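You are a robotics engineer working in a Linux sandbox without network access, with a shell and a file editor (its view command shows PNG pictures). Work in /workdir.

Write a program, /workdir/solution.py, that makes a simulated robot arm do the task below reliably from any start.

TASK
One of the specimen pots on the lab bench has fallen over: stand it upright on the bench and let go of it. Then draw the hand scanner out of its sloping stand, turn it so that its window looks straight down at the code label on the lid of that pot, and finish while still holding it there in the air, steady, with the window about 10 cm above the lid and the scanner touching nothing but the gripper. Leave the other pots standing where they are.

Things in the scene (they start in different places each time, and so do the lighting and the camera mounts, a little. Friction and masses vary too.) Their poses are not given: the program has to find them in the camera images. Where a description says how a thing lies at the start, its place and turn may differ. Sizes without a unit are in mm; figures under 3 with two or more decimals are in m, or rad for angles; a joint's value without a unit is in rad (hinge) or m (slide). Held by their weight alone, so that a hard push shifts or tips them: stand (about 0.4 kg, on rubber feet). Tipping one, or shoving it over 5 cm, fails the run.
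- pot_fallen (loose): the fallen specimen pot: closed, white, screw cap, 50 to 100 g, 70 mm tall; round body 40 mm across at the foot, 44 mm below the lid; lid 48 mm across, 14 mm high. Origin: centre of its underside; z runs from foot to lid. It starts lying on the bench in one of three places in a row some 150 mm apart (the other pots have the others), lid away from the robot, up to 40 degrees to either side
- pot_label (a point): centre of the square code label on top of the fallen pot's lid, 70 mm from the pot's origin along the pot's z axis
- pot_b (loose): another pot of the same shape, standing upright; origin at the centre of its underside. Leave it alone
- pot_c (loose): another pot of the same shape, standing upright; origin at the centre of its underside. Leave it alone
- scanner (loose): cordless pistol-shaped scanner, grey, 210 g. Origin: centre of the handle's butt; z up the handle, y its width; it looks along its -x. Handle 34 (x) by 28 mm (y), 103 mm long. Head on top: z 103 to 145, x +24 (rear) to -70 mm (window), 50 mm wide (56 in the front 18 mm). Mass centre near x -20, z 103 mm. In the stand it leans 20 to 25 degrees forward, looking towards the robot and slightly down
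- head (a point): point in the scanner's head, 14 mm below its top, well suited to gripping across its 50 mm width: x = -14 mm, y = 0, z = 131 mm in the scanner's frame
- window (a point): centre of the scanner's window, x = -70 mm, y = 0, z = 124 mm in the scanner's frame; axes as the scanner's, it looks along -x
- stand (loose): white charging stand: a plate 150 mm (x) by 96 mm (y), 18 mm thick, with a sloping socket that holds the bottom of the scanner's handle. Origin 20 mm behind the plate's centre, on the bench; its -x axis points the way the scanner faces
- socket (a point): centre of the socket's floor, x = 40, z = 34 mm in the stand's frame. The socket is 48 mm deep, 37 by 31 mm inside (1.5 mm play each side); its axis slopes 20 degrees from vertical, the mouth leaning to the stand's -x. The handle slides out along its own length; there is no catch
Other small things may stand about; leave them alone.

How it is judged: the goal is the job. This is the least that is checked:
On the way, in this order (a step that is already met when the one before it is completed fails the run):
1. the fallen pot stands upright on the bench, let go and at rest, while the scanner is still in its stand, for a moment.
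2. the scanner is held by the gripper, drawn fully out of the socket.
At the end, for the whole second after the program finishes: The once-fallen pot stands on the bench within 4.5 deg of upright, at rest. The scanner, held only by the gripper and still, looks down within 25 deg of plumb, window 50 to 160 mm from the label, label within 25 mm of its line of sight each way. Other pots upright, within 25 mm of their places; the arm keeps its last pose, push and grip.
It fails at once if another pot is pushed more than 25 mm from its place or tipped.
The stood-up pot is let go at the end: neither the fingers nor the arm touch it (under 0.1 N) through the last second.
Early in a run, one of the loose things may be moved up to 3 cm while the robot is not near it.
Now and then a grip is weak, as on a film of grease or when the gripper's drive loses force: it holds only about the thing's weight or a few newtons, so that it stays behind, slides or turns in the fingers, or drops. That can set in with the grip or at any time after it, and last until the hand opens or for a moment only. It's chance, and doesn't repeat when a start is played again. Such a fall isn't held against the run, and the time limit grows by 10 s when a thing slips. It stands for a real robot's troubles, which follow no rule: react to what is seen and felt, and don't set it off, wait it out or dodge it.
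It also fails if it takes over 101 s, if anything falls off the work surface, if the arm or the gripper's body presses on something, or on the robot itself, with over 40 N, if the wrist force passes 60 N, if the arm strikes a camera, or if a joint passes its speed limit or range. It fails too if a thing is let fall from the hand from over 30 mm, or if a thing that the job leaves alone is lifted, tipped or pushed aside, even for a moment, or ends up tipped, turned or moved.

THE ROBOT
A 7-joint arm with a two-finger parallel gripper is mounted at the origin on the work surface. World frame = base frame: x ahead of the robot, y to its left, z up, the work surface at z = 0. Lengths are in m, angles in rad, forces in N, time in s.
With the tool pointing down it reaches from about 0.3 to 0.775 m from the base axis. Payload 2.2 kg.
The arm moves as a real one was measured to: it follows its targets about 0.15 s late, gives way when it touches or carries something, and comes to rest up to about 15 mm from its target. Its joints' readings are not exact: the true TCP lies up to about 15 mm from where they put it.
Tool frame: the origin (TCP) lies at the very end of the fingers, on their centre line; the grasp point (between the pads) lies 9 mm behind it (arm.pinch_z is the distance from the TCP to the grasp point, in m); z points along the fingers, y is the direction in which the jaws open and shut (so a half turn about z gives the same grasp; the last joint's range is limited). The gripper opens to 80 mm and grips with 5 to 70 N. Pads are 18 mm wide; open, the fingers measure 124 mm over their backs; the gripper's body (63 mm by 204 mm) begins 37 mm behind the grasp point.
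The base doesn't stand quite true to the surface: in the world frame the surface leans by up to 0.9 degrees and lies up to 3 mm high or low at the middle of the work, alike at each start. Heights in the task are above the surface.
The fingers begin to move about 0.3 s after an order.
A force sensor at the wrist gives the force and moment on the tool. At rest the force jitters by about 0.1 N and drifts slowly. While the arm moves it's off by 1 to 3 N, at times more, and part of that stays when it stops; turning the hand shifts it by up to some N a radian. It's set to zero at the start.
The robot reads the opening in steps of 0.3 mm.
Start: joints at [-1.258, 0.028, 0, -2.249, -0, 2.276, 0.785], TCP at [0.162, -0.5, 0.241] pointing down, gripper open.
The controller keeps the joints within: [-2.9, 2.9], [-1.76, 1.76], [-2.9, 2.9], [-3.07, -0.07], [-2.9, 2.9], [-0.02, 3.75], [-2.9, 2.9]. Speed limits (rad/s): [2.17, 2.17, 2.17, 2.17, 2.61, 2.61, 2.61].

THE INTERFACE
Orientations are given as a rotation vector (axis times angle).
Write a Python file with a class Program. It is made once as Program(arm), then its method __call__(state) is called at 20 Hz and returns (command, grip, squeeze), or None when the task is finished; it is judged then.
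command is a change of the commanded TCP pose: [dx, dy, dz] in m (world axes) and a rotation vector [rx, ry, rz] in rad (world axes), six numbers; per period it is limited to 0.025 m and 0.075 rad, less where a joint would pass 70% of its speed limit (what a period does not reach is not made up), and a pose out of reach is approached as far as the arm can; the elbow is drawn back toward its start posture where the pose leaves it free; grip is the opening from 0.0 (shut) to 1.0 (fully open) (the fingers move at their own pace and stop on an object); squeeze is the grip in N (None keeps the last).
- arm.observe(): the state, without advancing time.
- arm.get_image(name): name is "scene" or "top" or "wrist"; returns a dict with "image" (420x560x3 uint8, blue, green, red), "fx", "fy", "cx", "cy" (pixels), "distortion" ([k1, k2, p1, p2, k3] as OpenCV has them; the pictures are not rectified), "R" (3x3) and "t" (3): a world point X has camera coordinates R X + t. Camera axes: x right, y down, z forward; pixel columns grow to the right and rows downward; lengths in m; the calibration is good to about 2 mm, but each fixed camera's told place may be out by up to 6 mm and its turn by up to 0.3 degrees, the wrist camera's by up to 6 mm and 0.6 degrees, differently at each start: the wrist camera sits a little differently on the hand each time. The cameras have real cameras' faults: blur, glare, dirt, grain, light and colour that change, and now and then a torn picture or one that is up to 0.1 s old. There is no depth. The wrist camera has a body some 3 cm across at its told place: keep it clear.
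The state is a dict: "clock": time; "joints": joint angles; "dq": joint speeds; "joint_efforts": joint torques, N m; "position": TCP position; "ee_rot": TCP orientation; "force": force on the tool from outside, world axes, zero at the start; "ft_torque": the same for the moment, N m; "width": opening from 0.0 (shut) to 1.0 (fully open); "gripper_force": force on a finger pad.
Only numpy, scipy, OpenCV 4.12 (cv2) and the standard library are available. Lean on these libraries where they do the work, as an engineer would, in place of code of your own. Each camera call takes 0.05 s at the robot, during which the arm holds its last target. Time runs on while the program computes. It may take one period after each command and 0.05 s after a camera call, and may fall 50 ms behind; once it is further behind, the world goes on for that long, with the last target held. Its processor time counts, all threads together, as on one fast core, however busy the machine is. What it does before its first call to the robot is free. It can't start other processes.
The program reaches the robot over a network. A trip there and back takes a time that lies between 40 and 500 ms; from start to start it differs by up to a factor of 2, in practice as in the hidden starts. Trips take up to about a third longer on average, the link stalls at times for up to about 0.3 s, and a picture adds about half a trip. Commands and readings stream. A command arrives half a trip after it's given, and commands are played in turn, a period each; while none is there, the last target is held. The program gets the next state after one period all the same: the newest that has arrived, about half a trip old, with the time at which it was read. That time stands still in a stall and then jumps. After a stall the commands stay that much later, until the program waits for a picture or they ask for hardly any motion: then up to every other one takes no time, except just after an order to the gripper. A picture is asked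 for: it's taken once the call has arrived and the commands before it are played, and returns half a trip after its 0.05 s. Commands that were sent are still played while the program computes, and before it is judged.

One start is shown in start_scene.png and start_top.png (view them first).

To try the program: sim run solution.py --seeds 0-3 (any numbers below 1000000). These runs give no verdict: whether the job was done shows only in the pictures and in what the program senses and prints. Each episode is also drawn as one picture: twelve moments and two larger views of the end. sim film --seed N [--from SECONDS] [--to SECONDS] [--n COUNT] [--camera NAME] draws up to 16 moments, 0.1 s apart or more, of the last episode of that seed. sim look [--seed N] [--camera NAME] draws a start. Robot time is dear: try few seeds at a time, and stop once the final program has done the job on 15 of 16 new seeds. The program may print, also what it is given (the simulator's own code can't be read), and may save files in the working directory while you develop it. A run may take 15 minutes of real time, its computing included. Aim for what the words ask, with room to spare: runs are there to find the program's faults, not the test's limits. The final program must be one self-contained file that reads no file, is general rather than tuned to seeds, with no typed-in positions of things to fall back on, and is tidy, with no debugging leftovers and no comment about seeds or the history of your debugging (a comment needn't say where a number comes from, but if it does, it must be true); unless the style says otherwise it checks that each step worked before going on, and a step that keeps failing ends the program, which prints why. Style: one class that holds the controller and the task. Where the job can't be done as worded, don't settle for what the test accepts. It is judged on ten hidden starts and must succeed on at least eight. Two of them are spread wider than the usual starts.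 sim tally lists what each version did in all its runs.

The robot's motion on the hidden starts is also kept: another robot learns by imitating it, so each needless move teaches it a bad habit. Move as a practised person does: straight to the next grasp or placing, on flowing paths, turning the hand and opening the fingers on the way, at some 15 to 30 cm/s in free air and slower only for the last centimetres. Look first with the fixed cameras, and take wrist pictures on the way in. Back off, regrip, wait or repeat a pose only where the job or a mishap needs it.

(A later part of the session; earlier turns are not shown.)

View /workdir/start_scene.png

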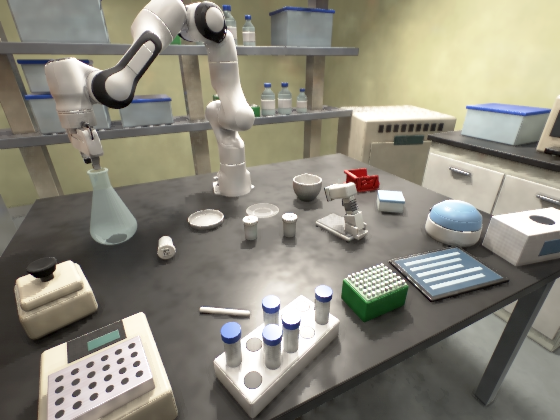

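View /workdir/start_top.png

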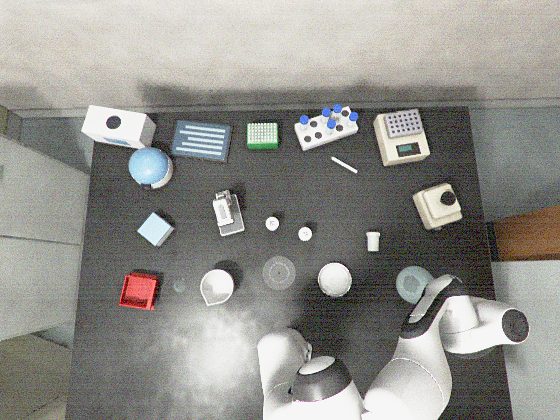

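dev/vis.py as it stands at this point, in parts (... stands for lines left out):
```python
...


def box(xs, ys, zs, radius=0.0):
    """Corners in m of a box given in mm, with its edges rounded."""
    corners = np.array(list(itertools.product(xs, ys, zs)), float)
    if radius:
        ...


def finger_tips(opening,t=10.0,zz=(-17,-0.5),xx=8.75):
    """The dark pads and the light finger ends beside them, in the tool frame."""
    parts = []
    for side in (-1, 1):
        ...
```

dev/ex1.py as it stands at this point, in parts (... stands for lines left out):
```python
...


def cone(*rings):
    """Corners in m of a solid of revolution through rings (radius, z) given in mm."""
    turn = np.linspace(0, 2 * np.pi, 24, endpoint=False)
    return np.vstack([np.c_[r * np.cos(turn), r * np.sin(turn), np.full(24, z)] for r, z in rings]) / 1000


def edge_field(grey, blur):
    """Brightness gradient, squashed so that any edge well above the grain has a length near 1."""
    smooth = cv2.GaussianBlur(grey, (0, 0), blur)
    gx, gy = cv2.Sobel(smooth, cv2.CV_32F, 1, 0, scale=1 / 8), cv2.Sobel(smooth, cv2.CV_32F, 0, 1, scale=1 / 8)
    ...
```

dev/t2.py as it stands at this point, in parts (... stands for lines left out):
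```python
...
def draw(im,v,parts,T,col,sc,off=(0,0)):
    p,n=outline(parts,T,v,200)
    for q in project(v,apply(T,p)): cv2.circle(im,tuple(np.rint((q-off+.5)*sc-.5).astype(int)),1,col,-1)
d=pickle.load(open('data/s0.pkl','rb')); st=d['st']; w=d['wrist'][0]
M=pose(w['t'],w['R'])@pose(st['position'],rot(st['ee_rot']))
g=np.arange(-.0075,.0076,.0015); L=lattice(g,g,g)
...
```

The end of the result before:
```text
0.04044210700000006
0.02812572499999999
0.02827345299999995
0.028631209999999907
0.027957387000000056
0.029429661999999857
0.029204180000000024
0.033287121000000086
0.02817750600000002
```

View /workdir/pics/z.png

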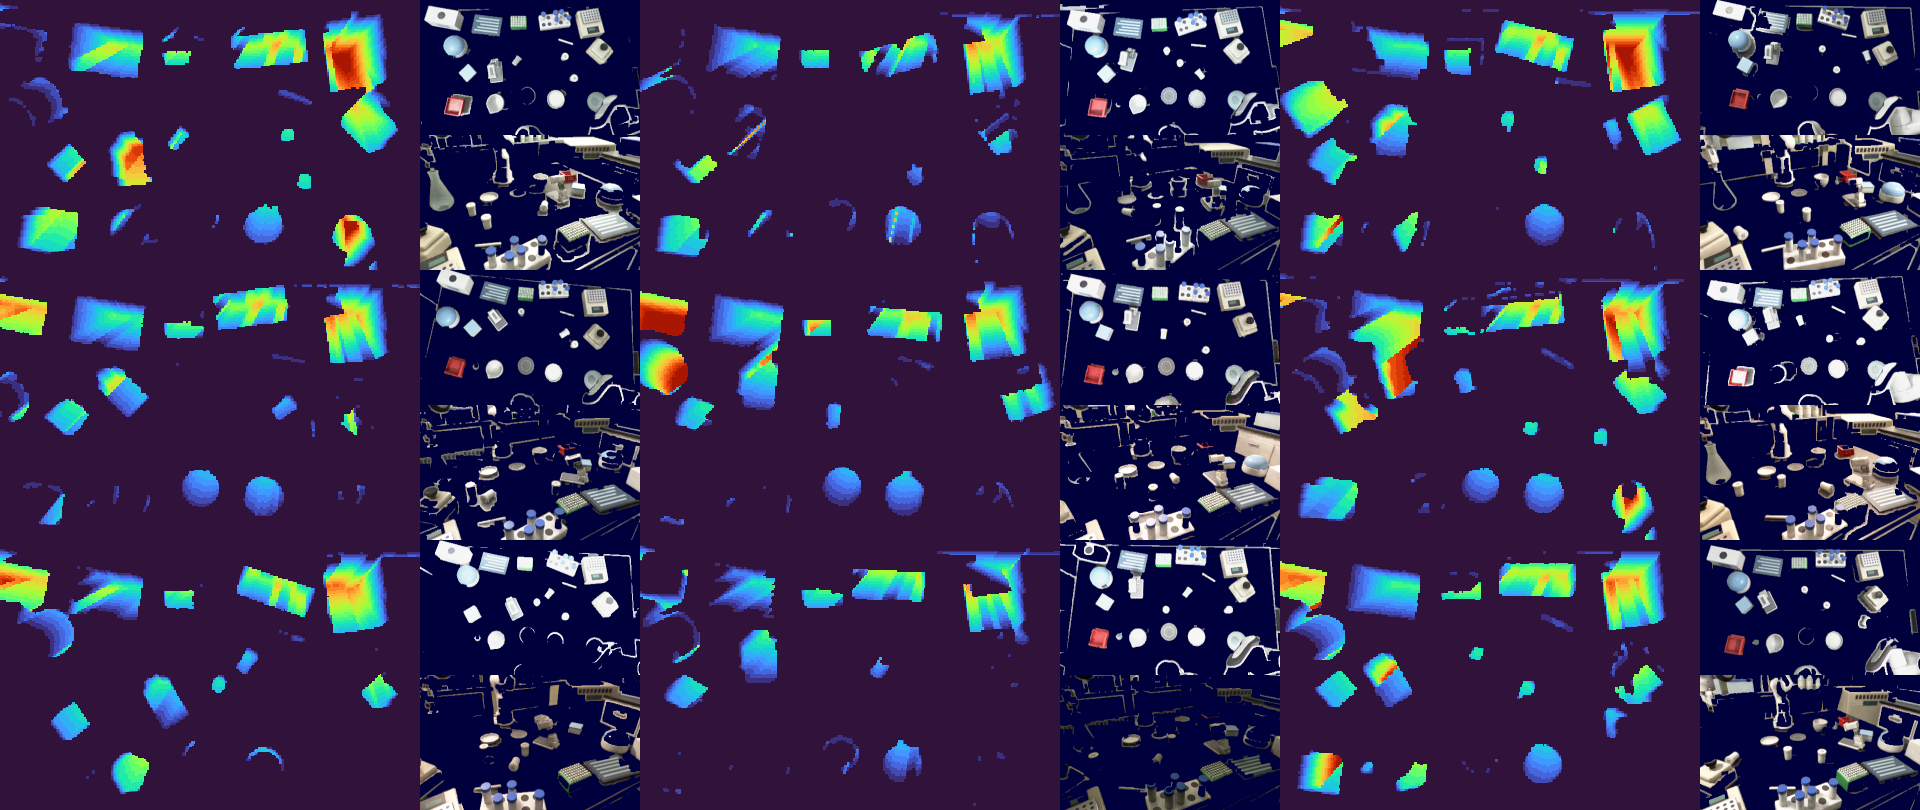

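```bash
cd /workdir; cat > solution.py <<'E'
"""Stand the fallen specimen pot up, then draw the scanner and hold it over the pot's label.

Things are found by matching their outlines to edges in the pictures: first with the fixed cameras, then
with the wrist camera, whose mount is calibrated on the finger tips. Each move is chosen among candidates
that are checked for clearance and reach on a model of the arm. Poses are 4x4 matrices.
"""
import itertools

import cv2
import numpy as np
from scipy.ndimage import gaussian_filter1d
from scipy.spatial import ConvexHull
from scipy.spatial.transform import Rotation, Slerp

cv2.setNumThreads(1)
EX, EY, EZ = np.eye(3)
PERIOD = 0.05


# ---------------------------------------------------------------- poses

def rot(vector):
    return Rotation.from_rotvec(vector).as_matrix()


def rotvec(matrix):
    return Rotation.from_matrix(matrix).as_rotvec()


def pose(position=(0, 0, 0), rotation=np.eye(3)):
    T = np.eye(4)
    T[:3, :3], T[:3, 3] = rotation, position
    return T


def turn(axis, degrees):
    return pose(rotation=rot(axis * np.radians(degrees)))


def apply(T, points):
    """Points mapped by one pose, or by each of a stack of poses."""
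    if T.ndim == 2:
        return np.asarray(points) @ T[:3, :3].T + T[:3, 3]
    return points @ np.swapaxes(T[..., :3, :3], -1, -2) + T[..., None, :3, 3]


def shifted(T, offset):
    return pose(offset) @ T


def between(A, B, share):
    return pose(A[:3, 3] + share * (B - A)[:3, 3], rot(share * rotvec(B[:3, :3] @ A[:3, :3].T)) @ A[:3, :3])


def angle(A, B):
    return np.arccos(np.clip(((A[..., :3, :3] * B[..., :3, :3]).sum((-1, -2)) - 1) / 2, -1, 1))


def subdivide(routes, steps):
    """Routes of waypoints (route, waypoint, 4, 4) with each leg cut into equal steps."""
    A, B = routes[:, :-1].reshape(-1, 4, 4), routes[:, 1:].reshape(-1, 4, 4)
    share = np.arange(1, steps + 1)[:, None] / steps
    twist = rotvec(B[:, :3, :3] @ np.swapaxes(A[:, :3, :3], 1, 2))[:, None] * share
    path = A[:, None] + (B - A)[:, None] * share[..., None]
    path[..., :3, :3] = rot(twist.reshape(-1, 3)).reshape(-1, steps, 3, 3) @ A[:, None, :3, :3]
    return np.concatenate([routes[:, :1], path.reshape(len(routes), -1, 4, 4)], 1)


def lattice(*axes):
    return np.stack(np.meshgrid(*axes, indexing="ij"), -1).reshape(-1, len(axes))


def span(reach, step):
    return np.arange(-round(reach / step), round(reach / step) + 1) * step


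# ---------------------------------------------------------------- shapes of the things

def part(vertices, contrast=1, white=True):
    """A convex solid that looks lighter (contrast 1) or darker (-1) than what is behind it, or either (0)."""
    vertices = np.asarray(vertices, float)
    planes = np.unique(ConvexHull(vertices).equations.round(6), axis=0)
    return dict(vertices=vertices, planes=planes, contrast=contrast, white=white and contrast > 0)


def box(xs, ys, zs, radius=0.0):
    """Corners in m of a box given in mm, with its edges rounded."""
    corners = np.array(list(itertools.product(xs, ys, zs)), float)
    if radius:
        inward = radius * np.sign(corners.mean(0) - corners)
        corners = np.vstack([corners + inward * (1 - way / np.linalg.norm(way))
                             for way in np.vstack([np.eye(3), 1 - np.eye(3)])])
    return corners / 1000


def cone(*rings, sides=24):
    """Corners in m of a solid of revolution through rings (radius, z) given in mm."""
    a = np.linspace(0, 2 * np.pi, sides, endpoint=False)
    return np.vstack([np.c_[r * np.cos(a), r * np.sin(a), np.full(sides, z)] for r, z in rings]) / 1000


def moved(parts, T):
    return [part(apply(T, p["vertices"]), p["contrast"], p["white"]) for p in parts]


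def finger_tips(opening):
    """The dark pads and the light finger ends beside them, in the tool frame."""
    parts = []
    for side in (-1, 1):
        face, back, outer = side * (500 * opening + np.array([0.5, 10, 14.5]))
        parts += [part(box((-8.75, 8.75), (face, back), (-17, -0.5)), -1),
                  part(box((8.65, 8.75), (back, outer), (-17, -0.5)))]
    return parts


POT = [part(cone((20, 0), (22, 56))), part(cone((24, 56), (24, 70)))]
POT_HULL = cone((20, 0), (24, 56), (24, 70), sides=8)
POT_HEIGHT, POT_RADIUS = 0.070, 0.024
POT_LYING = pose((-0.035, 0, 0.020)) @ turn(EY, 86)

SCANNER = [part(box((-60, 24), (-25, 25), (103, 145), 7)),        # head
           part(box((-70, -52), (-28, 28), (100, 148), 4)),       # rim of the window
           part(box((-47, 5), (-10, 10), (145, 145.4)), -1),      # inlay on top
           part(box((-17, 17), (-14, 14), (90, 107), 4)),         # handle: neck, grip and butt
           part(box((-17, 17), (-14, 14), (55, 90), 3), 0),
           part(box((-17, 17), (-14, 14), (0, 55), 4))]
RIBBED = SCANNER + [part(box((10, 18), (-15, 15), (z, z + 2.5)), -1) for z in range(55, 90, 8)]
SCANNER_HULL = np.vstack([box((-70, 24), (-28, 28), (100, 148)), box((-17, 17), (-14, 14), (0, 50))])
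WINDOW = np.array([-0.070, 0, 0.124])

SOCKET = pose((0.040, 0, 0.034)) @ turn(EY, -20)
SEAT = SOCKET @ turn(EY, -4)                                      # the scanner leans on in the socket's play
STAND = [part(box((-95, 55), (-48, 48), (2, 18), 4), white=False),
         part(apply(SOCKET, box((-22, 22), (-19, 19), (-10, 48)))),
         part(box((15, 72), (-27, 27), (2, 45)), 0)]
DOCKED = STAND + moved(SCANNER, SEAT)
DOCKED_CLOSE = STAND + moved(RIBBED, SEAT)


# ---------------------------------------------------------------- vision

def edge_field(grey, blur):
    """Brightness gradient, squashed so that any edge well above the grain has a length near 1."""
    smooth = cv2.GaussianBlur(grey, (0, 0), blur)
    gx, gy = cv2.Sobel(smooth, cv2.CV_32F, 1, 0, scale=1 / 8), cv2.Sobel(smooth, cv2.CV_32F, 0, 1, scale=1 / 8)
    size = cv2.magnitude(gx, gy)
    size += 1.5 * np.median(size[::4, ::4]) + 3 / blur
    return cv2.merge([gx / size, gy / size])


def make_view(picture, name):
    """An undistorted picture with its projection, its fine and coarse edges, and its trust.

    shift: how far the whole picture may be out, in pixels; slack: the same in cells of a search."""
    fine, coarse, shift, slack = dict(top=(0.8, 1.2, 1.5, 1), scene=(0.8, 1.2, 2.5, 5), wrist=(1.2, 3, 0.2, 1))[name]
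    K = np.array([[picture["fx"], 0, picture["cx"]], [0, picture["fy"], picture["cy"]], [0, 0, 1]])
    image = cv2.undistort(picture["image"], K, np.asarray(picture["distortion"]))
    grey = cv2.cvtColor(image.astype(np.float32), cv2.COLOR_BGR2GRAY)
    return dict(K=K, T=pose(picture["t"], picture["R"]), image=image, shift=shift, slack=slack,
                edges=edge_field(grey, fine), coarse=edge_field(grey, coarse))


def project(view, points):
    p = apply(view["T"], points) @ view["K"].T
    return p[..., :2] / np.maximum(p[..., 2:], 1e-3)


def sample(image, pixels):
    return cv2.remap(image, pixels.astype(np.float32), None, cv2.INTER_LINEAR)


def level_cut(view, image, corner, step, shape, z):
    """The image mapped onto a grid in the level plane at height z; rows run along x, columns along y."""
    plane = np.array([[0, step, corner[0]], [step, 0, corner[1]], [0, 0, z], [0, 0, 1]])
    return cv2.warpPerspective(image, view["K"] @ view["T"][:3] @ plane, (int(shape[1]), int(shape[0])),
                               flags=cv2.INTER_LINEAR | cv2.WARP_INVERSE_MAP)


def blocked(parts, points, rays):
    """Which of the rays from the points run into one of the parts."""
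    hit = np.zeros(len(points), bool)
    for p in parts:
        normals, offsets = p["planes"][:, :3], p["planes"][:, 3]
        slope = rays @ normals.T + 1e-12
        crossing = -(points @ normals.T + offsets + 2e-4) / slope
        hit |= np.where(slope < 0, crossing, 0).max(1, initial=0) < np.where(slope > 0, crossing, 1).min(1)
    return hit


def outline(parts, T, view, count):
    """Up to count visible points on the parts' outlines, with the image direction to their light side."""
    segments = []
    for p in parts:
        if p["contrast"]:
            pixels = project(view, apply(T, p["vertices"]))
            ring = cv2.convexHull(pixels.astype(np.float32), returnPoints=False)[::p["contrast"], 0]
            after = np.roll(ring, -1)
            segments.append(np.c_[p["vertices"][ring], p["vertices"][after], pixels[after] - pixels[ring],
                                  np.full(len(ring), p["white"])])
    segments = np.vstack(segments)
    length = np.linalg.norm(segments[:, 6:8], axis=1) + 1e-9
    end = np.cumsum(length)
    along = (np.arange(count) + 0.5) * end[-1] / count
    i = np.searchsorted(end, along)
    back = ((end[i] - along) / length[i])[:, None]
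    points = segments[i, :3] * back + segments[i, 3:6] * (1 - back)
    normals = np.c_[-segments[i, 7], segments[i, 6]] / length[i, None]
    rays = np.linalg.inv(view["T"] @ T)[:3, 3] - points
    white_on_white = (segments[i, 8] > 0) & blocked([p for p in parts if p["white"]], points, -rays)
    seen = ~(blocked(parts, points, rays) | white_on_white)
    return points[seen], normals[seen]


def search(parts, rests, views, number, step=0.005):
    """The best few poses of a thing on the bench within the arm's reach, given the ways it may rest."""
    centre, half = np.array([0.53, 0, 0]), np.array([54, 110])
    pad = int(max(np.linalg.norm(apply(rests[0], p["vertices"]), axis=1).max() for p in parts) / step) + 12
    corner, shape = centre[:2] - step * half, 2 * half + 1
    total = np.zeros((len(rests), *shape), np.float32)
    for view in views:
        layers = {}
        for k, rest in enumerate(rests):
            points, normals = outline(parts, shifted(rest, centre), view, 64)
            cells = np.rint(apply(rest, points) / step).astype(int)
            score = np.zeros(shape, np.float32)
            for (i, j, level), (u, v) in zip(cells, normals.tolist()):
                if level not in layers:
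                    layers[level] = cv2.split(
                        level_cut(view, view["coarse"], corner - pad * step, step, shape + 2 * pad, level * step))
                window = np.s_[pad + i:pad + i + shape[0], pad + j:pad + j + shape[1]]
                score += u * layers[level][0][window] + v * layers[level][1][window]
            total[k] += cv2.dilate(score, np.ones((view["slack"],) * 2)) / len(cells)
    places = (corner + step * lattice(*map(np.arange, shape))).reshape(*shape, 2)
    score, found = total.max(0) * (np.linalg.norm(places, axis=2) < 0.8), []
    for _ in range(number):
        i, j = np.unravel_index(score.argmax(), score.shape)
        found.append(shifted(rests[total[:, i, j].argmax()], (*places[i, j], 0)))
        cv2.circle(score, (int(j), int(i)), int(0.035 / step), -1, -1)
    return found


def slide(parts, poses, view, offsets, count=80):
    """The pose, among the given ones and their shifts, whose outline matches one picture best."""
    best = []
    for T in poses:
        points, normals = outline(parts, T, view, count)
        pixels = project(view, apply(T, points) + offsets[:, None])
        score = (sample(view["coarse"], pixels) * normals).sum((1, 2)) / max(len(points), count / 3)
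        best.append((score.max(), shifted(T, offsets[score.argmax()])))
    return max(best, key=lambda b: b[0])[1]


def fit(parts, T, views, spread, reaches, count=120):
    """Pull a pose onto the edges in the pictures. Returns the pose and its match, 0 to 1, in each view.

    spread: how far the pose may be out, along and about the axes (6 standard deviations);
    reaches: how far to look for an edge in each round, in pixels."""
    middle = np.vstack([p["vertices"] for p in parts]).mean(0)
    start, pivot = T, apply(T, middle)
    prior = np.r_[spread, np.repeat([view["shift"] for view in views], 2)] ** -2.0
    x = np.zeros(len(prior))
    for reach in reaches:
        A, b, match = np.diag(prior), -prior * x, []
        for k, view in enumerate(views):
            points, normals = outline(parts, T, view, count)
            points = apply(T, points)
            pixels, offsets = project(view, points), np.linspace(-reach, reach, 25)
            line = (pixels + x[6 + 2 * k:8 + 2 * k])[:, None] + offsets[:, None] * normals[:, None]
            response = (sample(view["edges"], line) * normals[:, None]).sum(2).clip(0, 0.999)
            strength = response / (1 - response) * np.exp(-(offsets / (1.5 * reach)) ** 2)
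            peak = strength.argmax(1)
            near = strength ** 2 * (np.abs(offsets - offsets[peak, None]) <= 1.5) + 1e-9
            error = near @ offsets / near.sum(1)
            weight = response[np.arange(len(peak)), peak] ** 2 / (1 + (2.5 * error / reach) ** 2)
            J = np.zeros((len(points), len(x)))
            for axis, e in enumerate(np.eye(3)):
                J[:, axis] = ((project(view, points + 1e-5 * e) - pixels) * normals).sum(1) / 1e-5
            J[:, 3:6] = np.cross(points - apply(T, middle), J[:, :3])
            J[:, 6 + 2 * k:8 + 2 * k] = normals
            A += J.T @ (J * weight[:, None])
            b += J.T @ (weight * error)
            match.append(response[:, 8:17].max(1).mean())
        x += np.linalg.solve(A, b)
        T = pose(pivot + x[:3], rot(x[3:6])) @ shifted(start, -pivot)
    return T, np.array(match)


def fit_on_bench(parts, T, views):
    T, match = fit(parts, T, views, (0.01, 0.01, 0.001, 0.001, 0.001, 0.2), (4, 3, 2, 1.5), 70)
    return T, match.mean()


# ---------------------------------------------------------------- free space

CELL, LAYER = 0.005, 0.01
MAP_CORNER, MAP_SHAPE = np.array([0.0, -0.7]), (200, 280)


def clutter_heights(top, known):
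    """A cautious height for whatever the top camera shows besides the known things: a steep mound on each."""
    light = cv2.GaussianBlur(top["image"].max(2), (0, 0), 1.0).astype(np.float32)
    around = cv2.erode(light, np.ones((5, 5)))
    rim = (light - around > 14 + 0.12 * np.minimum(around, 255 - around)).astype(np.uint8)
    masked = np.zeros_like(rim)
    for parts, T in known:
        for p in parts:
            cv2.fillConvexPoly(masked, cv2.convexHull(project(top, apply(T, p["vertices"])).round().astype(np.int32)), 1)
    rim[cv2.dilate(masked, np.ones((9, 9))) > 0] = 0
    rim = cv2.morphologyEx(rim, cv2.MORPH_CLOSE, np.ones((5, 5)))
    _, labels, stats, _ = cv2.connectedComponentsWithStats(1 - rim, connectivity=4)
    things = ((labels == 0) | (stats[labels, cv2.CC_STAT_AREA] < 3500)).astype(np.uint8)
    things = cv2.morphologyEx(things, cv2.MORPH_OPEN, np.ones((3, 3)))
    depth = CELL * cv2.distanceTransform(level_cut(top, things, MAP_CORNER, CELL, MAP_SHAPE, 0.01), cv2.DIST_L2, 5)
    return 3.5 * (depth - CELL / 4).clip(0)


def distance_field(heights, things):
    """Distance from each point of a grid (layer, x, y) to a height map with the given things added to it."""
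    heights = heights.copy()
    for parts, T in things:
        for p in parts:
            corners = apply(T, p["vertices"])
            cells = ((corners[:, :2] - MAP_CORNER) / CELL).round().astype(np.int32)
            patch = cv2.fillConvexPoly(np.zeros_like(heights), cv2.convexHull(cells[:, ::-1].copy()), corners[:, 2].max())
            heights = np.maximum(heights, patch)
    levels = np.arange(36, dtype=np.float32) * LAYER
    flat = np.stack([CELL * cv2.distanceTransform((heights <= z).astype(np.uint8), cv2.DIST_L2, 5).clip(0, 100)
                     for z in levels]) ** 2
    field = flat.copy()
    for k in range(1, 9):
        np.minimum(field[k:], flat[:-k] + levels[k] ** 2, out=field[k:])
    return np.sqrt(field)


# ---------------------------------------------------------------- the arm

LINKS = [pose((a, 0, 0)) @ turn(EX, twist) @ pose((0, 0, d)) for a, d, twist in
         [(0, 0.333, 0), (0, 0, -90), (0, 0.316, 90), (0.0825, 0, 90), (-0.0825, 0.384, -90), (0, 0, 90), (0.088, 0, 90)]]
TOOL = pose((0, 0, 0.2192)) @ turn(EZ, -45)
JOINT_LOW = np.array([-2.9, -1.76, -2.9, -3.07, -2.9, 0.7, -2.9])      # joint 6 keeps the hand off the forearm
JOINT_HIGH = np.array([2.9, 1.76, 2.9, -0.47, 2.9, 3.75, 2.9])         # joint 4 stops at the straight arm
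JOINT_SPEED = 0.55 * np.array([2.17] * 4 + [2.61] * 3)
OPENING, PALM = 0.080, 0.037
# Balls around the forearm and wrist: link, centre, radius.
ARM_BALLS = [(4, (0, 0, -0.22), 0.06), (4, (0, 0.07, -0.11), 0.04), (4, (0, 0.065, 0), 0.06), (5, (0, 0, 0), 0.06),
             (5, (0.088, 0.03, 0), 0.055), (5, (0.088, -0.01, 0), 0.055), (6, (0, 0, 0.07), 0.048),
             (6, (0.045, 0.045, 0.085), 0.025)]
HAND_BODY = np.vstack([lattice((-0.0315, 0, 0.0315), span(0.102, 0.0204), (-0.046,)),
                       lattice((-0.0315, 0.0315), span(0.102, 0.034), (-0.08, -0.115))])


def link_frames(q):
    """Frames (arm, link, 4, 4) of the seven links for each row of joint angles."""
    spin = np.tile(np.eye(4), (*q.shape, 1, 1))
    spin[..., 0, 0] = spin[..., 1, 1] = np.cos(q)
    spin[..., 1, 0] = np.sin(q)
    spin[..., 0, 1] = -np.sin(q)
    return np.stack(list(itertools.accumulate(np.swapaxes(LINKS @ spin, 0, 1), np.matmul)), 1)


def track(joints, paths):
    """Joint angles along each path as the arm's own controller would follow it, and by how much it misses."""
    q = np.tile(joints, (len(paths), 1))
    angles, miss = [], np.zeros(len(paths))
    for goal in np.swapaxes(paths, 0, 1):
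        q = q * [1, 1, 0.93, 1, 1, 1, 1]                               # the elbow drifts back upright
        for _ in range(3):
            frames = link_frames(q)
            tool, axes = frames[:, 6] @ TOOL, frames[:, :, :3, 2]
            error = np.c_[(goal - tool)[:, :3, 3], 0.5 * np.cross(tool[:, :3, :3], goal[:, :3, :3], axis=1).sum(2)]
            J = np.concatenate([np.cross(axes, tool[:, None, :3, 3] - frames[:, :, :3, 3]), axes], 2)
            step = J @ np.linalg.solve(np.swapaxes(J, 1, 2) @ J + 1e-4 * np.eye(6), error[..., None])
            q = np.clip(q + step[..., 0].clip(-0.5, 0.5), JOINT_LOW, JOINT_HIGH)
        angles.append(q)
        miss = np.maximum(miss, np.linalg.norm(error * [1, 1, 1, 0.2, 0.2, 0.2], axis=1))
    return np.stack(angles, 1), miss


def leg_times(paths, angles, speed):
    """The time each step of each path needs at the given speed without hurrying the hand or a joint."""
    travel = np.linalg.norm(np.diff(paths[..., :3, 3], axis=1), axis=2) / speed
    turning = angle(paths[:, 1:], paths[:, :-1]) / 1.1
    return np.maximum(np.maximum(travel, turning), (np.abs(np.diff(angles, axis=1)) / JOINT_SPEED).max(2))


def shortfall(value, wanted):
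    return np.clip(1 - value / wanted, 0, None) ** 2


class Program:
    """The controller and the task. Steps are generators that yield once per period; a step that goes wrong
    raises RuntimeError with the reason."""

    SPEED, CREEP = 0.27, 0.06
    SCAN_HEIGHT = 0.10

    def __init__(self, arm):
        self.arm = arm
        self.state = arm.observe()
        self.target = self.tool()           # the pose commanded so far
        self.home = self.target
        self.opening, self.squeeze = OPENING, 20.0
        self.sag = np.eye(4)                # the commanded pose as seen from where the arm comes to rest
        self.offset = np.zeros(3)           # the arm's reading of a place minus the fixed cameras'
        self.trips = []
        self.mount = self.told_mount = self.camera = None
        self.pot = self.scanner = self.stand = self.clutter = self.field = None
        self.standing = []                  # places of the pots to keep clear of
        self.steps = self.task()

    def __call__(self, state):
        self.state, before = state, self.target
        try:
            next(self.steps)
        except StopIteration:
            return None
        change = np.r_[(self.target - before)[:3, 3], rotvec(self.target[:3, :3] @ before[:3, :3].T)]
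        return change, self.opening / OPENING, self.squeeze

    # ------------------------------------------------------------ the task

    def task(self):
        self.calibrate()
        self.survey()
        yield from self.stand_pot()
        yield from self.scan()

    def stand_pot(self):
        grasp = yield from self.pick_pot()
        yield from self.set_down(grasp)

    def pot_grasps(self):
        """Grasps across the lying pot, leaning towards its lid so that the hand is still above the bench once
        the pot is upright: (tool pose in the pot's frame, way in, cost)."""
        grasps = []
        for (height, dislike), lean, roll in itertools.product(((0.039, 0), (0.063, 0.8)), (16, 24, 32), (0, -11, 11)):
            rolled = turn(EZ, roll)
            tool = pose((0, 0, height)) @ rolled @ turn(EY, lean - 90) @ turn(EX, 180)
            nearest = -apply(np.linalg.inv(tool), POT_HULL)[:, 2].min()
            tool = tool @ pose((0, 0, self.arm.pinch_z - max(0, nearest + 0.003 - PALM)))
            grasps.append((tool, -rolled[:3, 0], dislike + (32 - lean) / 20 + abs(roll) / 15))
        return grasps

    def pick_pot(self):
        opening = 0.066
        self.field = distance_field(self.clutter.clip(0, 0.24), [(DOCKED, self.stand)])
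        grasp, way, room = self.choose_grasp(self.pot, self.pot_grasps(), opening)
        yield from self.approach(self.pot @ grasp, self.pot[:3, :3] @ way * 0.10, opening)
        self.sight_pot(room < 0.045)
        grasp, way, room = self.choose_grasp(self.pot, self.pot_grasps(), opening)
        yield from self.reach_in(self.pot @ grasp, self.pot[:3, :3] @ way)
        return (yield from self.close(self.pot, 25.0, 0.038, 0.050))

    def set_down(self, held):
        """Carry the pot to a free spot, turning it upright on the way, and lower it until it touches."""
        route = self.choose_spot(held)
        yield from self.move(route, grip=0.038)
        yield from self.settle(0.2)
        seen = self.sight_held(POT, held, 0.2)
        if np.arccos((self.here() @ seen)[2, 2]) > np.radians(8):
            yield from self.move(self.choose_spot(seen, 0.0), grip=0.038)
            yield from self.settle()
        yield from self.lower((self.here() @ seen)[2, 3] + 0.02)
        self.pot = pose((*(self.here() @ seen)[:2, 3], 0))
        self.opening = 0.074
        yield from self.until(lambda: self.width() > 0.058, 2.0, "the hand did not open")

    def scan(self):
        leave = self.here()
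        leave = [shifted(leave, 0.035 * (EZ - leave[:3, 2])), shifted(leave, 0.11 * EZ - 0.05 * leave[:3, 2])]
        self.standing = self.standing + [self.pot[:2, 3]]
        self.field = distance_field(self.clutter.clip(0, 0.12), [(STAND, self.stand)])
        grasps = [(pose((0, 0, 0.121)) @ turn(EY, lean) @ turn(EX, 180) @ pose((0, 0, self.arm.pinch_z)),
                   rot(EY * np.radians(lean)) @ EZ, abs(lean - 40) / 20) for lean in (16, 24, 32, 40)]
        grasp, way, _ = self.choose_grasp(self.scanner, grasps, OPENING, 0.11)
        self.field = distance_field(self.clutter.clip(0, 0.12), [(DOCKED, self.stand)])
        yield from self.approach(self.scanner @ grasp, self.scanner[:3, :3] @ way * 0.11, OPENING, leave)
        self.sight_scanner()
        yield from self.reach_in(self.scanner @ grasp, self.scanner[:3, :3] @ way)
        held = yield from self.close(self.scanner, 60.0, 0.046, 0.058)
        self.field = distance_field(self.clutter.clip(0, 0.12), [(STAND, self.stand)])
        axis = (self.stand @ SOCKET @ turn(EY, -2))[:3, 2]
        draw = [shifted(self.here(), axis * d) for d in (0.05, 0.085)]
        yield from self.move(draw + self.choose_aim(held, draw), [0.08, 0.15], grip=0.046)
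        for _ in range(4):
            yield from self.settle()
            held = self.sight_held(RIBBED, held, 0.6)
            scanner = self.here() @ held
            miss = apply(scanner, WINDOW) - self.pot[:3, 3] - EZ * (POT_HEIGHT + self.SCAN_HEIGHT)
            if np.arccos(scanner[2, 0]) < np.radians(5) and np.linalg.norm(miss) < 0.009:
                return
            yield from self.move(self.choose_aim(held, [self.here()]), grip=0.046)
        raise RuntimeError("the scanner keeps turning in the fingers")

    # ------------------------------------------------------------ seeing

    def picture(self, name):
        asked = self.arm.observe()["clock"]
        picture = self.arm.get_image(name)
        self.state = self.arm.observe()
        self.trips.append(self.state["clock"] - asked)
        return make_view(picture, name)

    def calibrate(self):
        """Find where the wrist camera really sits on the hand, from where it sees the finger tips."""
        view = self.picture("wrist")
        self.told_mount = view["T"] = view["T"] @ self.tool()
        tips, tries = finger_tips(self.width()), span(0.009, 0.0015)
        rough = slide(tips, [np.eye(4)], view, lattice(tries, tries, tries))
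        error, match = fit(tips, rough, [view], [0.003] * 3 + [1e-4] * 3, (5, 3, 3), 160)
        self.mount = self.told_mount @ error
        self.camera = np.linalg.inv(self.mount)[:3, 3]

    def wrist_view(self):
        """A wrist picture, placed in the fixed cameras' frame. The arm is at rest, so its sag is noted too."""
        view = self.picture("wrist")
        tool = np.linalg.inv(view["T"]) @ self.told_mount
        self.sag = np.linalg.inv(tool) @ self.target
        view["T"] = self.mount @ np.linalg.inv(shifted(tool, -self.offset))
        return view

    def survey(self):
        """Find the stand, the scanner and the pots with the fixed cameras, and map what else stands about."""
        views = [self.picture("top"), self.picture("scene")]

        def candidates(parts, rests, number):
            fits = [fit_on_bench(parts, T, views) for T in search(parts, rests, views, number)]
            return sorted(fits, key=lambda f: -f[1])

        docks = candidates(DOCKED, [turn(EZ, a) for a in span(64, 8)], 2)
        upright = candidates(POT, [np.eye(4)], 4)
        lying = candidates(POT, [turn(EZ, a) @ POT_LYING for a in span(60, 15)], 3)
        self.found = docks, upright, lying
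        self.stand, self.pot = docks[0][0], lying[0][0]
        self.scanner = self.stand @ SEAT
        self.standing = [T[:2, 3] for T, _ in upright[:2]]
        self.clutter = clutter_heights(
            views[0], [(DOCKED, self.stand), (POT, self.pot)] + [(POT, T) for T, _ in upright[:2]])
        self.scene = views[1]

    def sight_pot(self, crowded):
        view = self.wrist_view()
        across = span(0.048, 0.004)
        rough = slide(POT, [self.pot], view, lattice(across, across, span(0.015, 0.005)))
        seen, match = fit(POT, rough, [view], (0.01, 0.01, 0.01, 0.01, 0.01, 0.2), (10, 7, 4, 3, 2))
        if match[0] < 0.45:
            raise RuntimeError("the wrist camera does not see the pot")
        error = apply(seen, EZ * 0.035) - apply(self.pot, EZ * 0.035)
        self.offset = self.offset + error
        self.pot = shifted(seen, -error)

    def sight_scanner(self):
        view = self.wrist_view()
        across = span(0.048, 0.003)
        rough = slide(DOCKED_CLOSE, [self.stand], view, lattice(across, across, span(0.015, 0.005)), 130)
        self.stand, _ = fit(DOCKED_CLOSE, rough, [view], (0.01, 0.01, 0.01, 0.01, 0.01, 0.1), (8, 5, 3), 200)
        self.scanner, match = fit(RIBBED, self.stand @ SEAT, [view], [0.003] * 3 + [0.02] * 3, (5, 3, 2), 200)
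        if match[0] < 0.4:
            raise RuntimeError("the wrist camera does not see the scanner")

    def sight_held(self, parts, held, _):
        """The pose in the hand of the thing that is held: it may have turned about the pads, or slid."""
        view = dict(self.wrist_view(), T=self.mount)
        spread = (0.004, 0.001, 0.004, 0.01, 0.05, 0.01)
        seen, match = fit(parts, held, [view], spread, (10, 7, 4, 3), 160)
        return seen

    # ------------------------------------------------------------ planning

    def room(self, tools, opening, load=None, angles=None):
        """Least distance of the hand, what it carries and the arm to the things and the bench, for each pose."""
        fingers = np.array([(x, side * (opening / 2 + y), z) for x in (-0.009, 0.009) for side in (-1, 1)
                            for y, z in ((0, 0), (0.015, 0), (0.022, -0.03))])
        loose = fingers if load is None else np.vstack([fingers, load])
        points = apply(tools, np.vstack([loose, HAND_BODY, self.camera]))
        radii = np.r_[np.zeros(len(loose) + len(HAND_BODY)), 0.022]
        if angles is not None:
            frames = link_frames(angles.reshape(-1, 7)).reshape(*angles.shape, 4, 4)
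            balls = [apply(frames[..., link, :, :], np.array([centre])) for link, centre, _ in ARM_BALLS]
            points = np.concatenate([points, *balls], -2)
            radii = np.r_[radii, [radius for *_, radius in ARM_BALLS]]
        x, y, z = np.moveaxis(points.astype(np.float32), -1, 0)
        cells = (z / LAYER, (x - MAP_CORNER[0]) / CELL, (y - MAP_CORNER[1]) / CELL)
        gap = self.field.ravel()[np.ravel_multi_index([np.rint(c).astype(int) for c in cells], self.field.shape, "clip")]
        for px, py in np.float32(self.standing):
            beside = (np.sqrt((x - px) ** 2 + (y - py) ** 2) - POT_RADIUS).clip(0)
            gap = np.minimum(gap, np.sqrt(beside ** 2 + (z - POT_HEIGHT).clip(0) ** 2))
        gap[..., len(loose):] = np.minimum(gap, z + 0.012)[..., len(loose):]
        return (gap - radii).min(-1)

    def judge(self, routes, opening, wanted, load=None, lead=(), steps=5):
        """Cost and least room of each route of waypoints. The arm gets to their starts by way of lead."""
        routes = np.array(routes)
        lead = np.array([[self.here(), *lead, route[0]] for route in routes])
        joints = track(self.state["joints"], subdivide(lead, 5))[0][:, -1] if angle(lead[:, 0], lead[:, -1]).max() > 1e-3 \
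            or np.abs(lead[:, 0] - lead[:, -1]).max() > 1e-3 else np.tile(self.state["joints"], (len(routes), 1))
        paths = subdivide(routes, steps)
        angles, miss = track(joints, paths)
        room = self.room(paths, opening, load, angles)
        margin = np.minimum(angles - JOINT_LOW, JOINT_HIGH - angles).min((1, 2))
        cost = leg_times(paths, angles, self.SPEED).sum(1) + 6 * shortfall(margin, 0.35) + 2000 * (miss - 0.003).clip(0)
        crowding = shortfall(room, wanted)
        return cost + 10 * crowding.max(1) + 5 * crowding.mean(1), room.min(1)

    def choose_grasp(self, thing, grasps, opening, height=0.07):
        """The best of the grasps: its pose in the thing's frame, its way in, and the room it leaves."""
        routes = [[thing @ shifted(tool, height * way), thing @ tool] for tool, way, _ in grasps]
        cost, room = self.judge(routes, opening, 0.022, steps=7)
        best = np.argmin(cost + [dislike for *_, dislike in grasps])
        return *grasps[best][:2], room[best]

    def choose_spot(self, held, rise=0.07):
        """A route that ends with the held pot upright just above a free spot."""
        here, load = self.here(), apply(held, POT_HULL)
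        pot = here @ held
        places = pot[:2, 3] + lattice(span(0.175, 0.035), span(0.175, 0.035))
        places = places[np.abs(np.linalg.norm(places, axis=1) - 0.56) < 0.14]
        ends = []
        for yaw in range(0, 360, 15):
            tool = turn(EZ, yaw) @ np.linalg.inv(held)
            if angle(tool, here) < np.radians(140):
                tools = np.array([shifted(tool, (*place, 0)) for place in places])
                cost = (10 * shortfall(self.room(tools, OPENING, load), 0.05)
                        + 3 * np.linalg.norm(places - pot[:2, 3], axis=1))
                for _ in range(3):
                    ends.append(tools[cost.argmin()])
                    cost[np.linalg.norm(places - places[cost.argmin()], axis=1) < 0.08] = np.inf
        lifted = shifted(here, EZ * rise)
        routes = [[lifted, shifted(between(lifted, shifted(end, EZ * 0.07), 0.5), EZ * (0.03 if rise else 0)),
                   shifted(end, EZ * 0.07), end] for end in ends]
        cost, room = self.judge(routes, 0.066, 0.045, load, steps=4)
        route = routes[cost.argmin()]
        self.note = cost.min(), room[cost.argmin()]
        return route[:-1] + [shifted(route[-1], EZ * 0.028)]

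    def choose_aim(self, held, lead):
        """A route from the end of lead to where the held scanner looks straight down at the label."""
        above = pose(self.pot[:3, 3] + EZ * (POT_HEIGHT + self.SCAN_HEIGHT))
        ends = [above @ turn(EZ, yaw) @ turn(EY, -90) @ pose(-WINDOW) @ np.linalg.inv(held) for yaw in range(0, 360, 10)]
        ends = [end for end in ends if angle(end, lead[-1]) < np.radians(150)]
        routes = [[lead[-1], shifted(between(lead[-1], end, 0.4), EZ * rise), end]
                  for end in ends for rise in (0, 0.04)]
        cost, room = self.judge(routes, 0.05, 0.04, apply(held, SCANNER_HULL), lead[:-1], 6)
        self.note = cost.min(), room[cost.argmin()]
        return routes[cost.argmin()][1:]

    # ------------------------------------------------------------ moving

    def tool(self):
        return pose(self.state["position"], rot(self.state["ee_rot"]))

    def width(self):
        return self.state["width"] * OPENING

    def here(self):
        """Where the hand will come to rest, in the fixed cameras' frame."""
        return shifted(self.target @ np.linalg.inv(self.sag), -self.offset)

    def approach(self, grasp, back, opening, lead=()):
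        """Go to a pose short of the grasp, from which the wrist camera sees the thing."""
        start = lead[-1] if lead else self.here()
        routes = []
        for side, rise in itertools.product((0, -0.035, 0.035), (0, 0.04, 0.08, 0.13)):
            look = shifted(grasp, back + side * grasp[:3, 1])
            routes.append([start, shifted(between(start, look, 0.15), EZ * max(rise, 0 if lead else 0.05)),
                           shifted(between(start, look, 0.5), EZ * max(rise, 0 if lead else 0.08)),
                           shifted(between(start, look, 0.85), EZ * 0.7 * rise), look])
        cost, room = self.judge(routes, OPENING, 0.05, lead=lead[:-1], steps=4)
        self.note = cost.min(), room[cost.argmin()]
        if not lead:
            self.opening = opening
        yield from self.move([*lead, *routes[cost.argmin()][1:]], [0.15] if lead else [], opening=opening)
        yield from self.pause(0.2)

    def reach_in(self, grasp, way):
        """Slide the open fingers down around the thing and trim off what the arm falls short."""
        yield from self.move([shifted(grasp, 0.05 * way), shifted(grasp, 0.015 * way), grasp],
                             [0.2, 0.15, self.CREEP], limit=12.0)
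        for _ in range(3):
            yield from self.settle()
            self.sag = np.linalg.inv(self.tool()) @ self.target
            short = np.linalg.norm((self.here() - grasp)[:3, 3])
            if short > 0.0015:
                yield from self.move([grasp], [self.CREEP], limit=12.0, ease=0.03)
            if short < 0.005:
                return
        raise RuntimeError("the hand does not get to the grasp")

    def close(self, thing, squeeze, least, most):
        """Grip the thing and return its pose in the hand."""
        held = np.linalg.inv(self.here()) @ thing
        self.opening, self.squeeze = 0.0, squeeze
        yield from self.until(lambda: self.width() < most, 2.5, "the fingers did not close")
        yield from self.pause(0.15)
        if self.width() < least:
            raise RuntimeError("the grip missed")
        return shifted(held, -EY * apply(held, EZ * 0.04)[1])

    def lower(self, depth):
        """Go down until the bench takes the load, then ease off to where that happened."""
        start, forces = self.target, []
        for down in np.arange(1, depth / 0.00125) * 0.00125:
            self.target = shifted(start, -EZ * down)
            yield
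            forces.append(self.state["force"][2])
            if len(forces) > 5 and forces[-1] - np.median(forces[:-3]) > 2.5:
                break
        touch = (self.tool() @ self.sag)[2, 3] - 0.001
        yield from self.move([shifted(self.here(), EZ * max(0, touch - self.target[2, 3]))], ease=0.03)

    def move(self, waypoints, speeds=(), grip=0.0, limit=25.0, ease=0.11, opening=None):
        """Flow through the waypoints with rounded corners, watching the force and, if grip is given, that the
        fingers stay at least that far apart. The first legs go at the given speeds, the rest at full speed."""
        steps = 6
        route = np.array([[self.target] + [shifted(T, self.offset) @ self.sag for T in waypoints]])
        path = subdivide(route, steps)
        speed = np.repeat([*speeds, *[self.SPEED] * (len(waypoints) - len(speeds))], steps)
        times = np.r_[0, np.cumsum(leg_times(path, track(self.state["joints"], path)[0], speed)[0] + 1e-4)]
        ticks = np.arange(-2 * ease, times[-1] + 2 * ease + PERIOD, PERIOD).clip(0, times[-1])
        quats = Slerp(times, Rotation.from_matrix(path[0, :, :3, :3]))(ticks).as_quat()
        quats[1:] *= np.cumprod(np.sign((quats[1:] * quats[:-1]).sum(1)))[:, None]
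        places = np.stack([np.interp(ticks, times, path[0, :, axis, 3]) for axis in range(3)], 1)
        smooth = gaussian_filter1d(np.c_[places, quats], ease / PERIOD, axis=0, mode="nearest", truncate=2.0)
        force = self.state["force"]
        for tick, row in zip(ticks, smooth):
            self.target = pose(row[:3], Rotation.from_quat(row[3:]).as_matrix())
            if opening and tick > times[-1] / 2:
                self.opening = opening
            yield
            if np.linalg.norm(self.state["force"] - force) > limit:
                raise RuntimeError("the hand ran into something")
            if self.width() < grip:
                raise RuntimeError("the thing slipped out of the fingers")

    def pause(self, seconds):
        for _ in range(round(seconds / PERIOD)):
            yield

    def until(self, condition, seconds, complaint):
        deadline = self.state["clock"] + seconds
        while not condition():
            if self.state["clock"] > deadline:
                raise RuntimeError(complaint)
            yield

    def settle(self, calm=0.03):
        """Wait until the readings show the arm at rest after the last command."""
        played = self.state["clock"] + np.median(self.trips) + 0.05
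        yield from self.until(lambda: self.state["clock"] >= played and np.abs(self.state["dq"][[1, 3, 5]]).max() < calm,
                              3.0, "the arm does not come to rest")
E
sed -i 's/    q = np.tile(joints, (len(paths), 1))/    q = np.broadcast_to(joints, (len(paths), 7))/' solution.py
cat > dev/off.py <<'E'
"""offline planning check on captured starts"""
import sys,pickle,time; sys.path.insert(0,'.')
from solution import *
np.set_printoptions(precision=2,suppress=True,linewidth=170)
w0=pickle.load(open('data/s0.pkl','rb'))['wrist'][0]
class Arm:
    pinch_z=.0088
    def __init__(s,k): s.d=pickle.load(open(f'data/s{k}.pkl','rb')); s.d['wrist']=[w0]
    def observe(s): return s.d['st']
    def get_image(s,n): return s.d[n][0]
def jump(p,wps):
    path=subdivide(np.array([[p.target,*wps]]),8); a,m=track(p.state['joints'],path)
    p.state=dict(p.state,joints=a[0,-1]); p.target=wps[-1]; p.T+=leg_times(path,a,.27).sum()
    return a[0,-1],m
def fake(p):
    def move(wps,*a,**k):
        jump(p,wps); yield
    p.move=move; p.T=0
if __name__=='__main__':
  for s in (map(int,sys.argv[1:]) if sys.argv[1:] else range(24)):
    p=Program(Arm(s)); fake(p); t0=time.process_time(); p.calibrate(); p.survey(); t1=time.process_time()
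    print(s,f'{t1-t0:.2f}s',*[np.array([m for _,m in f]) for f in p.found], p.pot[:2,3])
    p.field=distance_field(p.clutter.clip(0,.24),[(DOCKED,p.stand)])
    G=p.pot_grasps(); g,way,room=p.choose_grasp(p.pot,G,.066); k=[i for i,x in enumerate(G) if x[0] is g][0]
    list(p.approach(p.pot@g,p.pot[:3,:3]@way*.1,.066)); t2=time.process_time(); n=p.note
    q,m=jump(p,[p.pot@g]); print(f'   grasp {"BL"[k//9]} lean {(16,24,32)[k//3%3]} roll {(0,-11,11)[k%3]} room {room*1e3:.0f} appr {n[0]:.1f} {n[1]*1e3:.0f} {t2-t1:.2f}s',q)
    held=np.linalg.inv(g); r=p.choose_spot(held); t3=time.process_time(); q,m=jump(p,r); pot=r[-1]@held
    print(f'   spot {p.note[0]:.1f} room {p.note[1]*1e3:.0f} {t3-t2:.2f}s',pot[:2,3],q)
E
OMP_NUM_THREADS=1 python3 dev/off.py
```

```text
0 0.30s [0.59 0.35] [0.85 0.84 0.54 0.48] [0.78 0.55 0.54] [0.5  0.12]
   grasp B lean 32 roll 0 room 48 appr 9.3 10 0.08s [-0.17  0.68  0.27 -1.94  0.2   2.23  1.39]
   spot 2.5 room 45 0.04s [0.57 0.05] [-0.63  0.67  0.52 -2.09  1.15  2.36 -1.72]
1 0.30s [0.58 0.34] [0.64 0.6  0.47 0.45] [0.77 0.56 0.54] [ 0.39 -0.24]
   grasp B lean 32 roll 0 room 34 appr 8.6 10 0.10s [-0.52  0.51  0.15 -2.24 -0.7   2.33  0.35]
   spot 1.8 room 45 0.06s [ 0.49 -0.2 ] [-0.99  0.61  0.34 -2.11  1.03  2.15 -1.78]
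2 0.38s [0.75 0.46] [0.85 0.84 0.6  0.56] [0.87 0.58 0.54] [ 0.53 -0.2 ]
   grasp B lean 24 roll 0 room 18 appr 7.4 14 0.08s [-0.53  0.82  0.16 -1.64 -0.08  2.1   0.99]
   spot 2.4 room 38 0.05s [ 0.67 -0.06] [-1.05  1.12  0.89 -1.79  0.72  2.55 -1.44]
3 0.34s [0.71 0.42] [0.87 0.85 0.58 0.49] [0.88 0.6  0.57] [ 0.52 -0.43]
   grasp B lean 32 roll -11 room 0 appr 8.1 11 0.08s [-0.59  1.    0.09 -1.31 -0.63  2.02  0.33]
   spot 5.4 room 18 0.03s [ 0.63 -0.25] [-1.46  1.22  1.04 -1.93  0.3   2.91 -1.05]
4 0.29s [0.72 0.46] [0.8  0.6  0.55 0.47] [0.67 0.55 0.51] [ 0.51 -0.22]
   grasp L lean 32 roll -11 room 13 appr 5.4 21 0.06s [-0.58  0.94  0.13 -1.4  -0.05  1.81  1.31]
   spot 2.4 room 44 0.04s [ 0.61 -0.08] [-1.26  0.98  1.04 -2.11  0.81  2.86 -1.42]
5 0.27s [0.54 0.38] [0.83 0.82 0.56 0.51] [0.8  0.57 0.5 ] [0.43 0.1 ]
   grasp B lean 32 roll 0 room 41 appr 8.8 11 0.06s [-0.13  0.61  0.28 -2.06 -0.05  2.17  1.09]
   spot 2.3 room 45 0.04s [0.57 0.1 ] [-0.5   0.72  0.46 -1.97  0.94  2.21 -1.66]
6 0.27s [0.7  0.35] [0.59 0.58 0.49 0.46] [0.82 0.51 0.5 ] [0.47 0.05]
   grasp B lean 32 roll 0 room 48 appr 9.1 10 0.07s [-0.19  0.68  0.26 -1.92 -0.11  2.09  1.01]
   spot 2.1 room 45 0.04s [0.61 0.08] [-0.92  0.97  0.99 -2.09  1.12  2.89 -1.66]
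7 0.27s [0.76 0.38] [0.86 0.86 0.56 0.53] [0.87 0.56 0.53] [0.58 0.07]
   grasp L lean 16 roll 0 room 14 appr 9.3 10 0.08s [-0.18  0.81  0.23 -1.68 -0.07  2.3   1.43]
   spot 3.1 room 33 0.06s [ 0.65 -0.  ] [-1.15  1.31  1.06 -1.77  0.34  2.37 -1.28]
8 0.26s [0.79 0.34] [0.85 0.82 0.53 0.52] [0.85 0.58 0.55] [ 0.46 -0.14]
   grasp L lean 24 roll 11 room 8 appr 2.5 40 0.07s [-0.39  0.64  0.22 -1.97 -0.29  2.19  0.22]
   spot 2.2 room 35 0.04s [ 0.63 -0.03] [-0.73  0.8   0.49 -1.83  1.06  2.17 -1.63]
9 0.27s [0.51 0.33] [0.82 0.8  0.49 0.33] [0.72 0.59 0.54] [0.58 0.07]
   grasp B lean 32 roll 0 room 41 appr 9.1 11 0.06s [-0.03  0.98  0.25 -1.34 -0.28  1.8   0.77]
   spot 1.8 room 45 0.04s [ 0.65 -0.  ] [-1.01  1.05  0.95 -1.95  0.67  2.77 -1.34]
10 0.28s [0.61 0.33] [0.81 0.69 0.53 0.49] [0.75 0.58 0.57] [0.5  0.01]
   grasp B lean 32 roll -11 room 16 appr 9.1 10 0.07s [-0.23  0.75  0.23 -1.77 -0.13  1.98  1.35]
   spot 2.2 room 45 0.04s [0.61 0.12] [-1.01  1.26  1.01 -2.26 -0.24  3.43 -0.46]
11 0.27s [0.67 0.37] [0.79 0.66 0.56 0.48] [0.83 0.58 0.5 ] [ 0.56 -0.11]
   grasp B lean 32 roll 0 room 32 appr 2.1 93 0.07s [-0.42  0.88  0.19 -1.51  0.02  1.92  1.12]
   spot 2.2 room 42 0.04s [ 0.7  -0.04] [-0.89  1.05  0.81 -1.73  0.69  2.6  -1.31]
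12 0.26s [0.76 0.53] [0.85 0.81 0.61 0.56] [0.87 0.63 0.63] [0.62 0.11]
   grasp B lean 24 roll 0 room 24 appr 3.3 40 0.07s [-0.03  1.01  0.24 -1.28 -0.14  1.93  1.08]
   spot 2.4 room 38 0.04s [0.62 0.11] [-1.    1.21  1.04 -1.99  0.47  2.69 -1.34]
13 0.26s [0.68 0.47] [0.85 0.84 0.53 0.48] [0.83 0.57 0.56] [0.47 0.05]
   grasp B lean 32 roll 0 room 48 appr 8.4 12 0.07s [-0.18  0.67  0.26 -1.93 -0.12  2.09  1.  ]
   spot 2.2 room 45 0.04s [0.57 0.08] [-0.57  0.74  0.51 -1.97  0.88  2.22 -1.64]
14 0.26s [0.79 0.57] [0.87 0.87 0.56 0.55] [0.86 0.59 0.55] [ 0.43 -0.28]
   grasp B lean 32 roll 0 room 48 appr 8.6 10 0.06s [-0.54  0.61  0.14 -2.04 -0.66  2.26  0.28]
   spot 1.6 room 45 0.04s [ 0.57 -0.25] [-1.18  0.79  0.62 -1.96  1.02  2.43 -1.6 ]
15 0.27s [0.82 0.56] [0.88 0.84 0.55 0.54] [0.85 0.59 0.56] [ 0.48 -0.25]
   grasp B lean 32 roll 0 room 40 appr 8.4 10 0.07s [-0.62  0.83  0.14 -1.59 -0.08  1.93  0.9 ]
   spot 2.0 room 45 0.04s [ 0.62 -0.15] [-1.42  1.28  1.15 -2.14  0.51  3.26 -1.19]
16 0.27s [0.74 0.53] [0.79 0.76 0.6  0.53] [0.76 0.55 0.54] [ 0.45 -0.09]
   grasp B lean 16 roll -11 room 11 appr 2.3 41 0.07s [-0.35  0.53  0.19 -2.21 -0.53  2.48  1.1 ]
   spot 3.6 room 31 0.04s [0.45 0.05] [-0.83  0.63  0.51 -2.35  1.2   2.07 -2.04]
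17 0.27s [0.62 0.34] [0.85 0.83 0.53 0.46] [0.87 0.57 0.54] [ 0.42 -0.2 ]
   grasp L lean 32 roll -11 room 17 appr 8.0 11 0.07s [-0.57  0.71  0.15 -1.84 -0.2   2.02  1.14]
   spot 3.0 room 34 0.04s [ 0.56 -0.2 ] [-1.1   0.66  0.58 -2.07  1.11  2.39 -1.65]
18 0.28s [0.63 0.32] [0.74 0.69 0.48 0.47] [0.73 0.49 0.47] [ 0.54 -0.09]
   grasp B lean 32 roll 0 room 48 appr 8.9 10 0.07s [-0.42  0.82  0.19 -1.63  0.06  2.    1.17]
   spot 2.1 room 45 0.04s [ 0.61 -0.16] [-1.45  1.27  1.14 -2.16  0.45  3.24 -1.14]
19 0.29s [0.8  0.43] [0.87 0.86 0.56 0.54] [0.64 0.58 0.54] [ 0.36 -0.41]
   grasp B lean 16 roll 11 room -22 appr 1.5 40 0.07s [-0.96  0.71  0.1  -1.85  0.06  2.29  0.4 ]
   spot 13.6 room -2 0.04s [ 0.46 -0.24] [-1.23  0.75  0.42 -2.06  1.03  1.95 -1.87]
20 0.28s [0.75 0.32] [0.82 0.75 0.52 0.48] [0.83 0.56 0.54] [ 0.39 -0.18]
   grasp L lean 32 roll 11 room 15 appr 5.7 19 0.07s [-0.55  0.62  0.19 -2.01 -0.17  2.1   0.44]
   spot 1.8 room 46 0.04s [ 0.56 -0.25] [-0.96  0.71  0.35 -1.87  0.99  2.14 -1.61]
21 0.26s [0.72 0.29] [0.83 0.81 0.61 0.51] [0.85 0.55 0.47] [0.62 0.04]
   grasp B lean 24 roll 0 room 18 appr 9.0 11 0.07s [-0.2   0.91  0.23 -1.47  0.    2.07  1.34]
   spot 2.8 room 36 0.04s [0.55 0.11] [-1.15  1.15  1.08 -2.24  0.59  2.77 -1.49]
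22 0.28s [0.77 0.35] [0.85 0.85 0.55 0.52] [0.87 0.6  0.49] [0.6  0.04]
   grasp B lean 24 roll 0 room 21 appr 9.4 10 0.07s [-0.11  0.91  0.24 -1.48 -0.26  2.    0.79]
   spot 2.5 room 38 0.04s [0.46 0.14] [-1.13  0.93  1.07 -2.45  1.2   2.74 -1.98]
23 0.28s [0.82 0.46] [0.89 0.79 0.61 0.52] [0.89 0.58 0.56] [ 0.51 -0.08]
   grasp B lean 32 roll 0 room 48 appr 2.1 104 0.07s [-0.35  0.76  0.21 -1.74 -0.15  1.99  0.9 ]
   spot 2.0 room 45 0.04s [ 0.65 -0.05] [-1.19  1.17  1.09 -2.06  0.67  3.07 -1.32]
```

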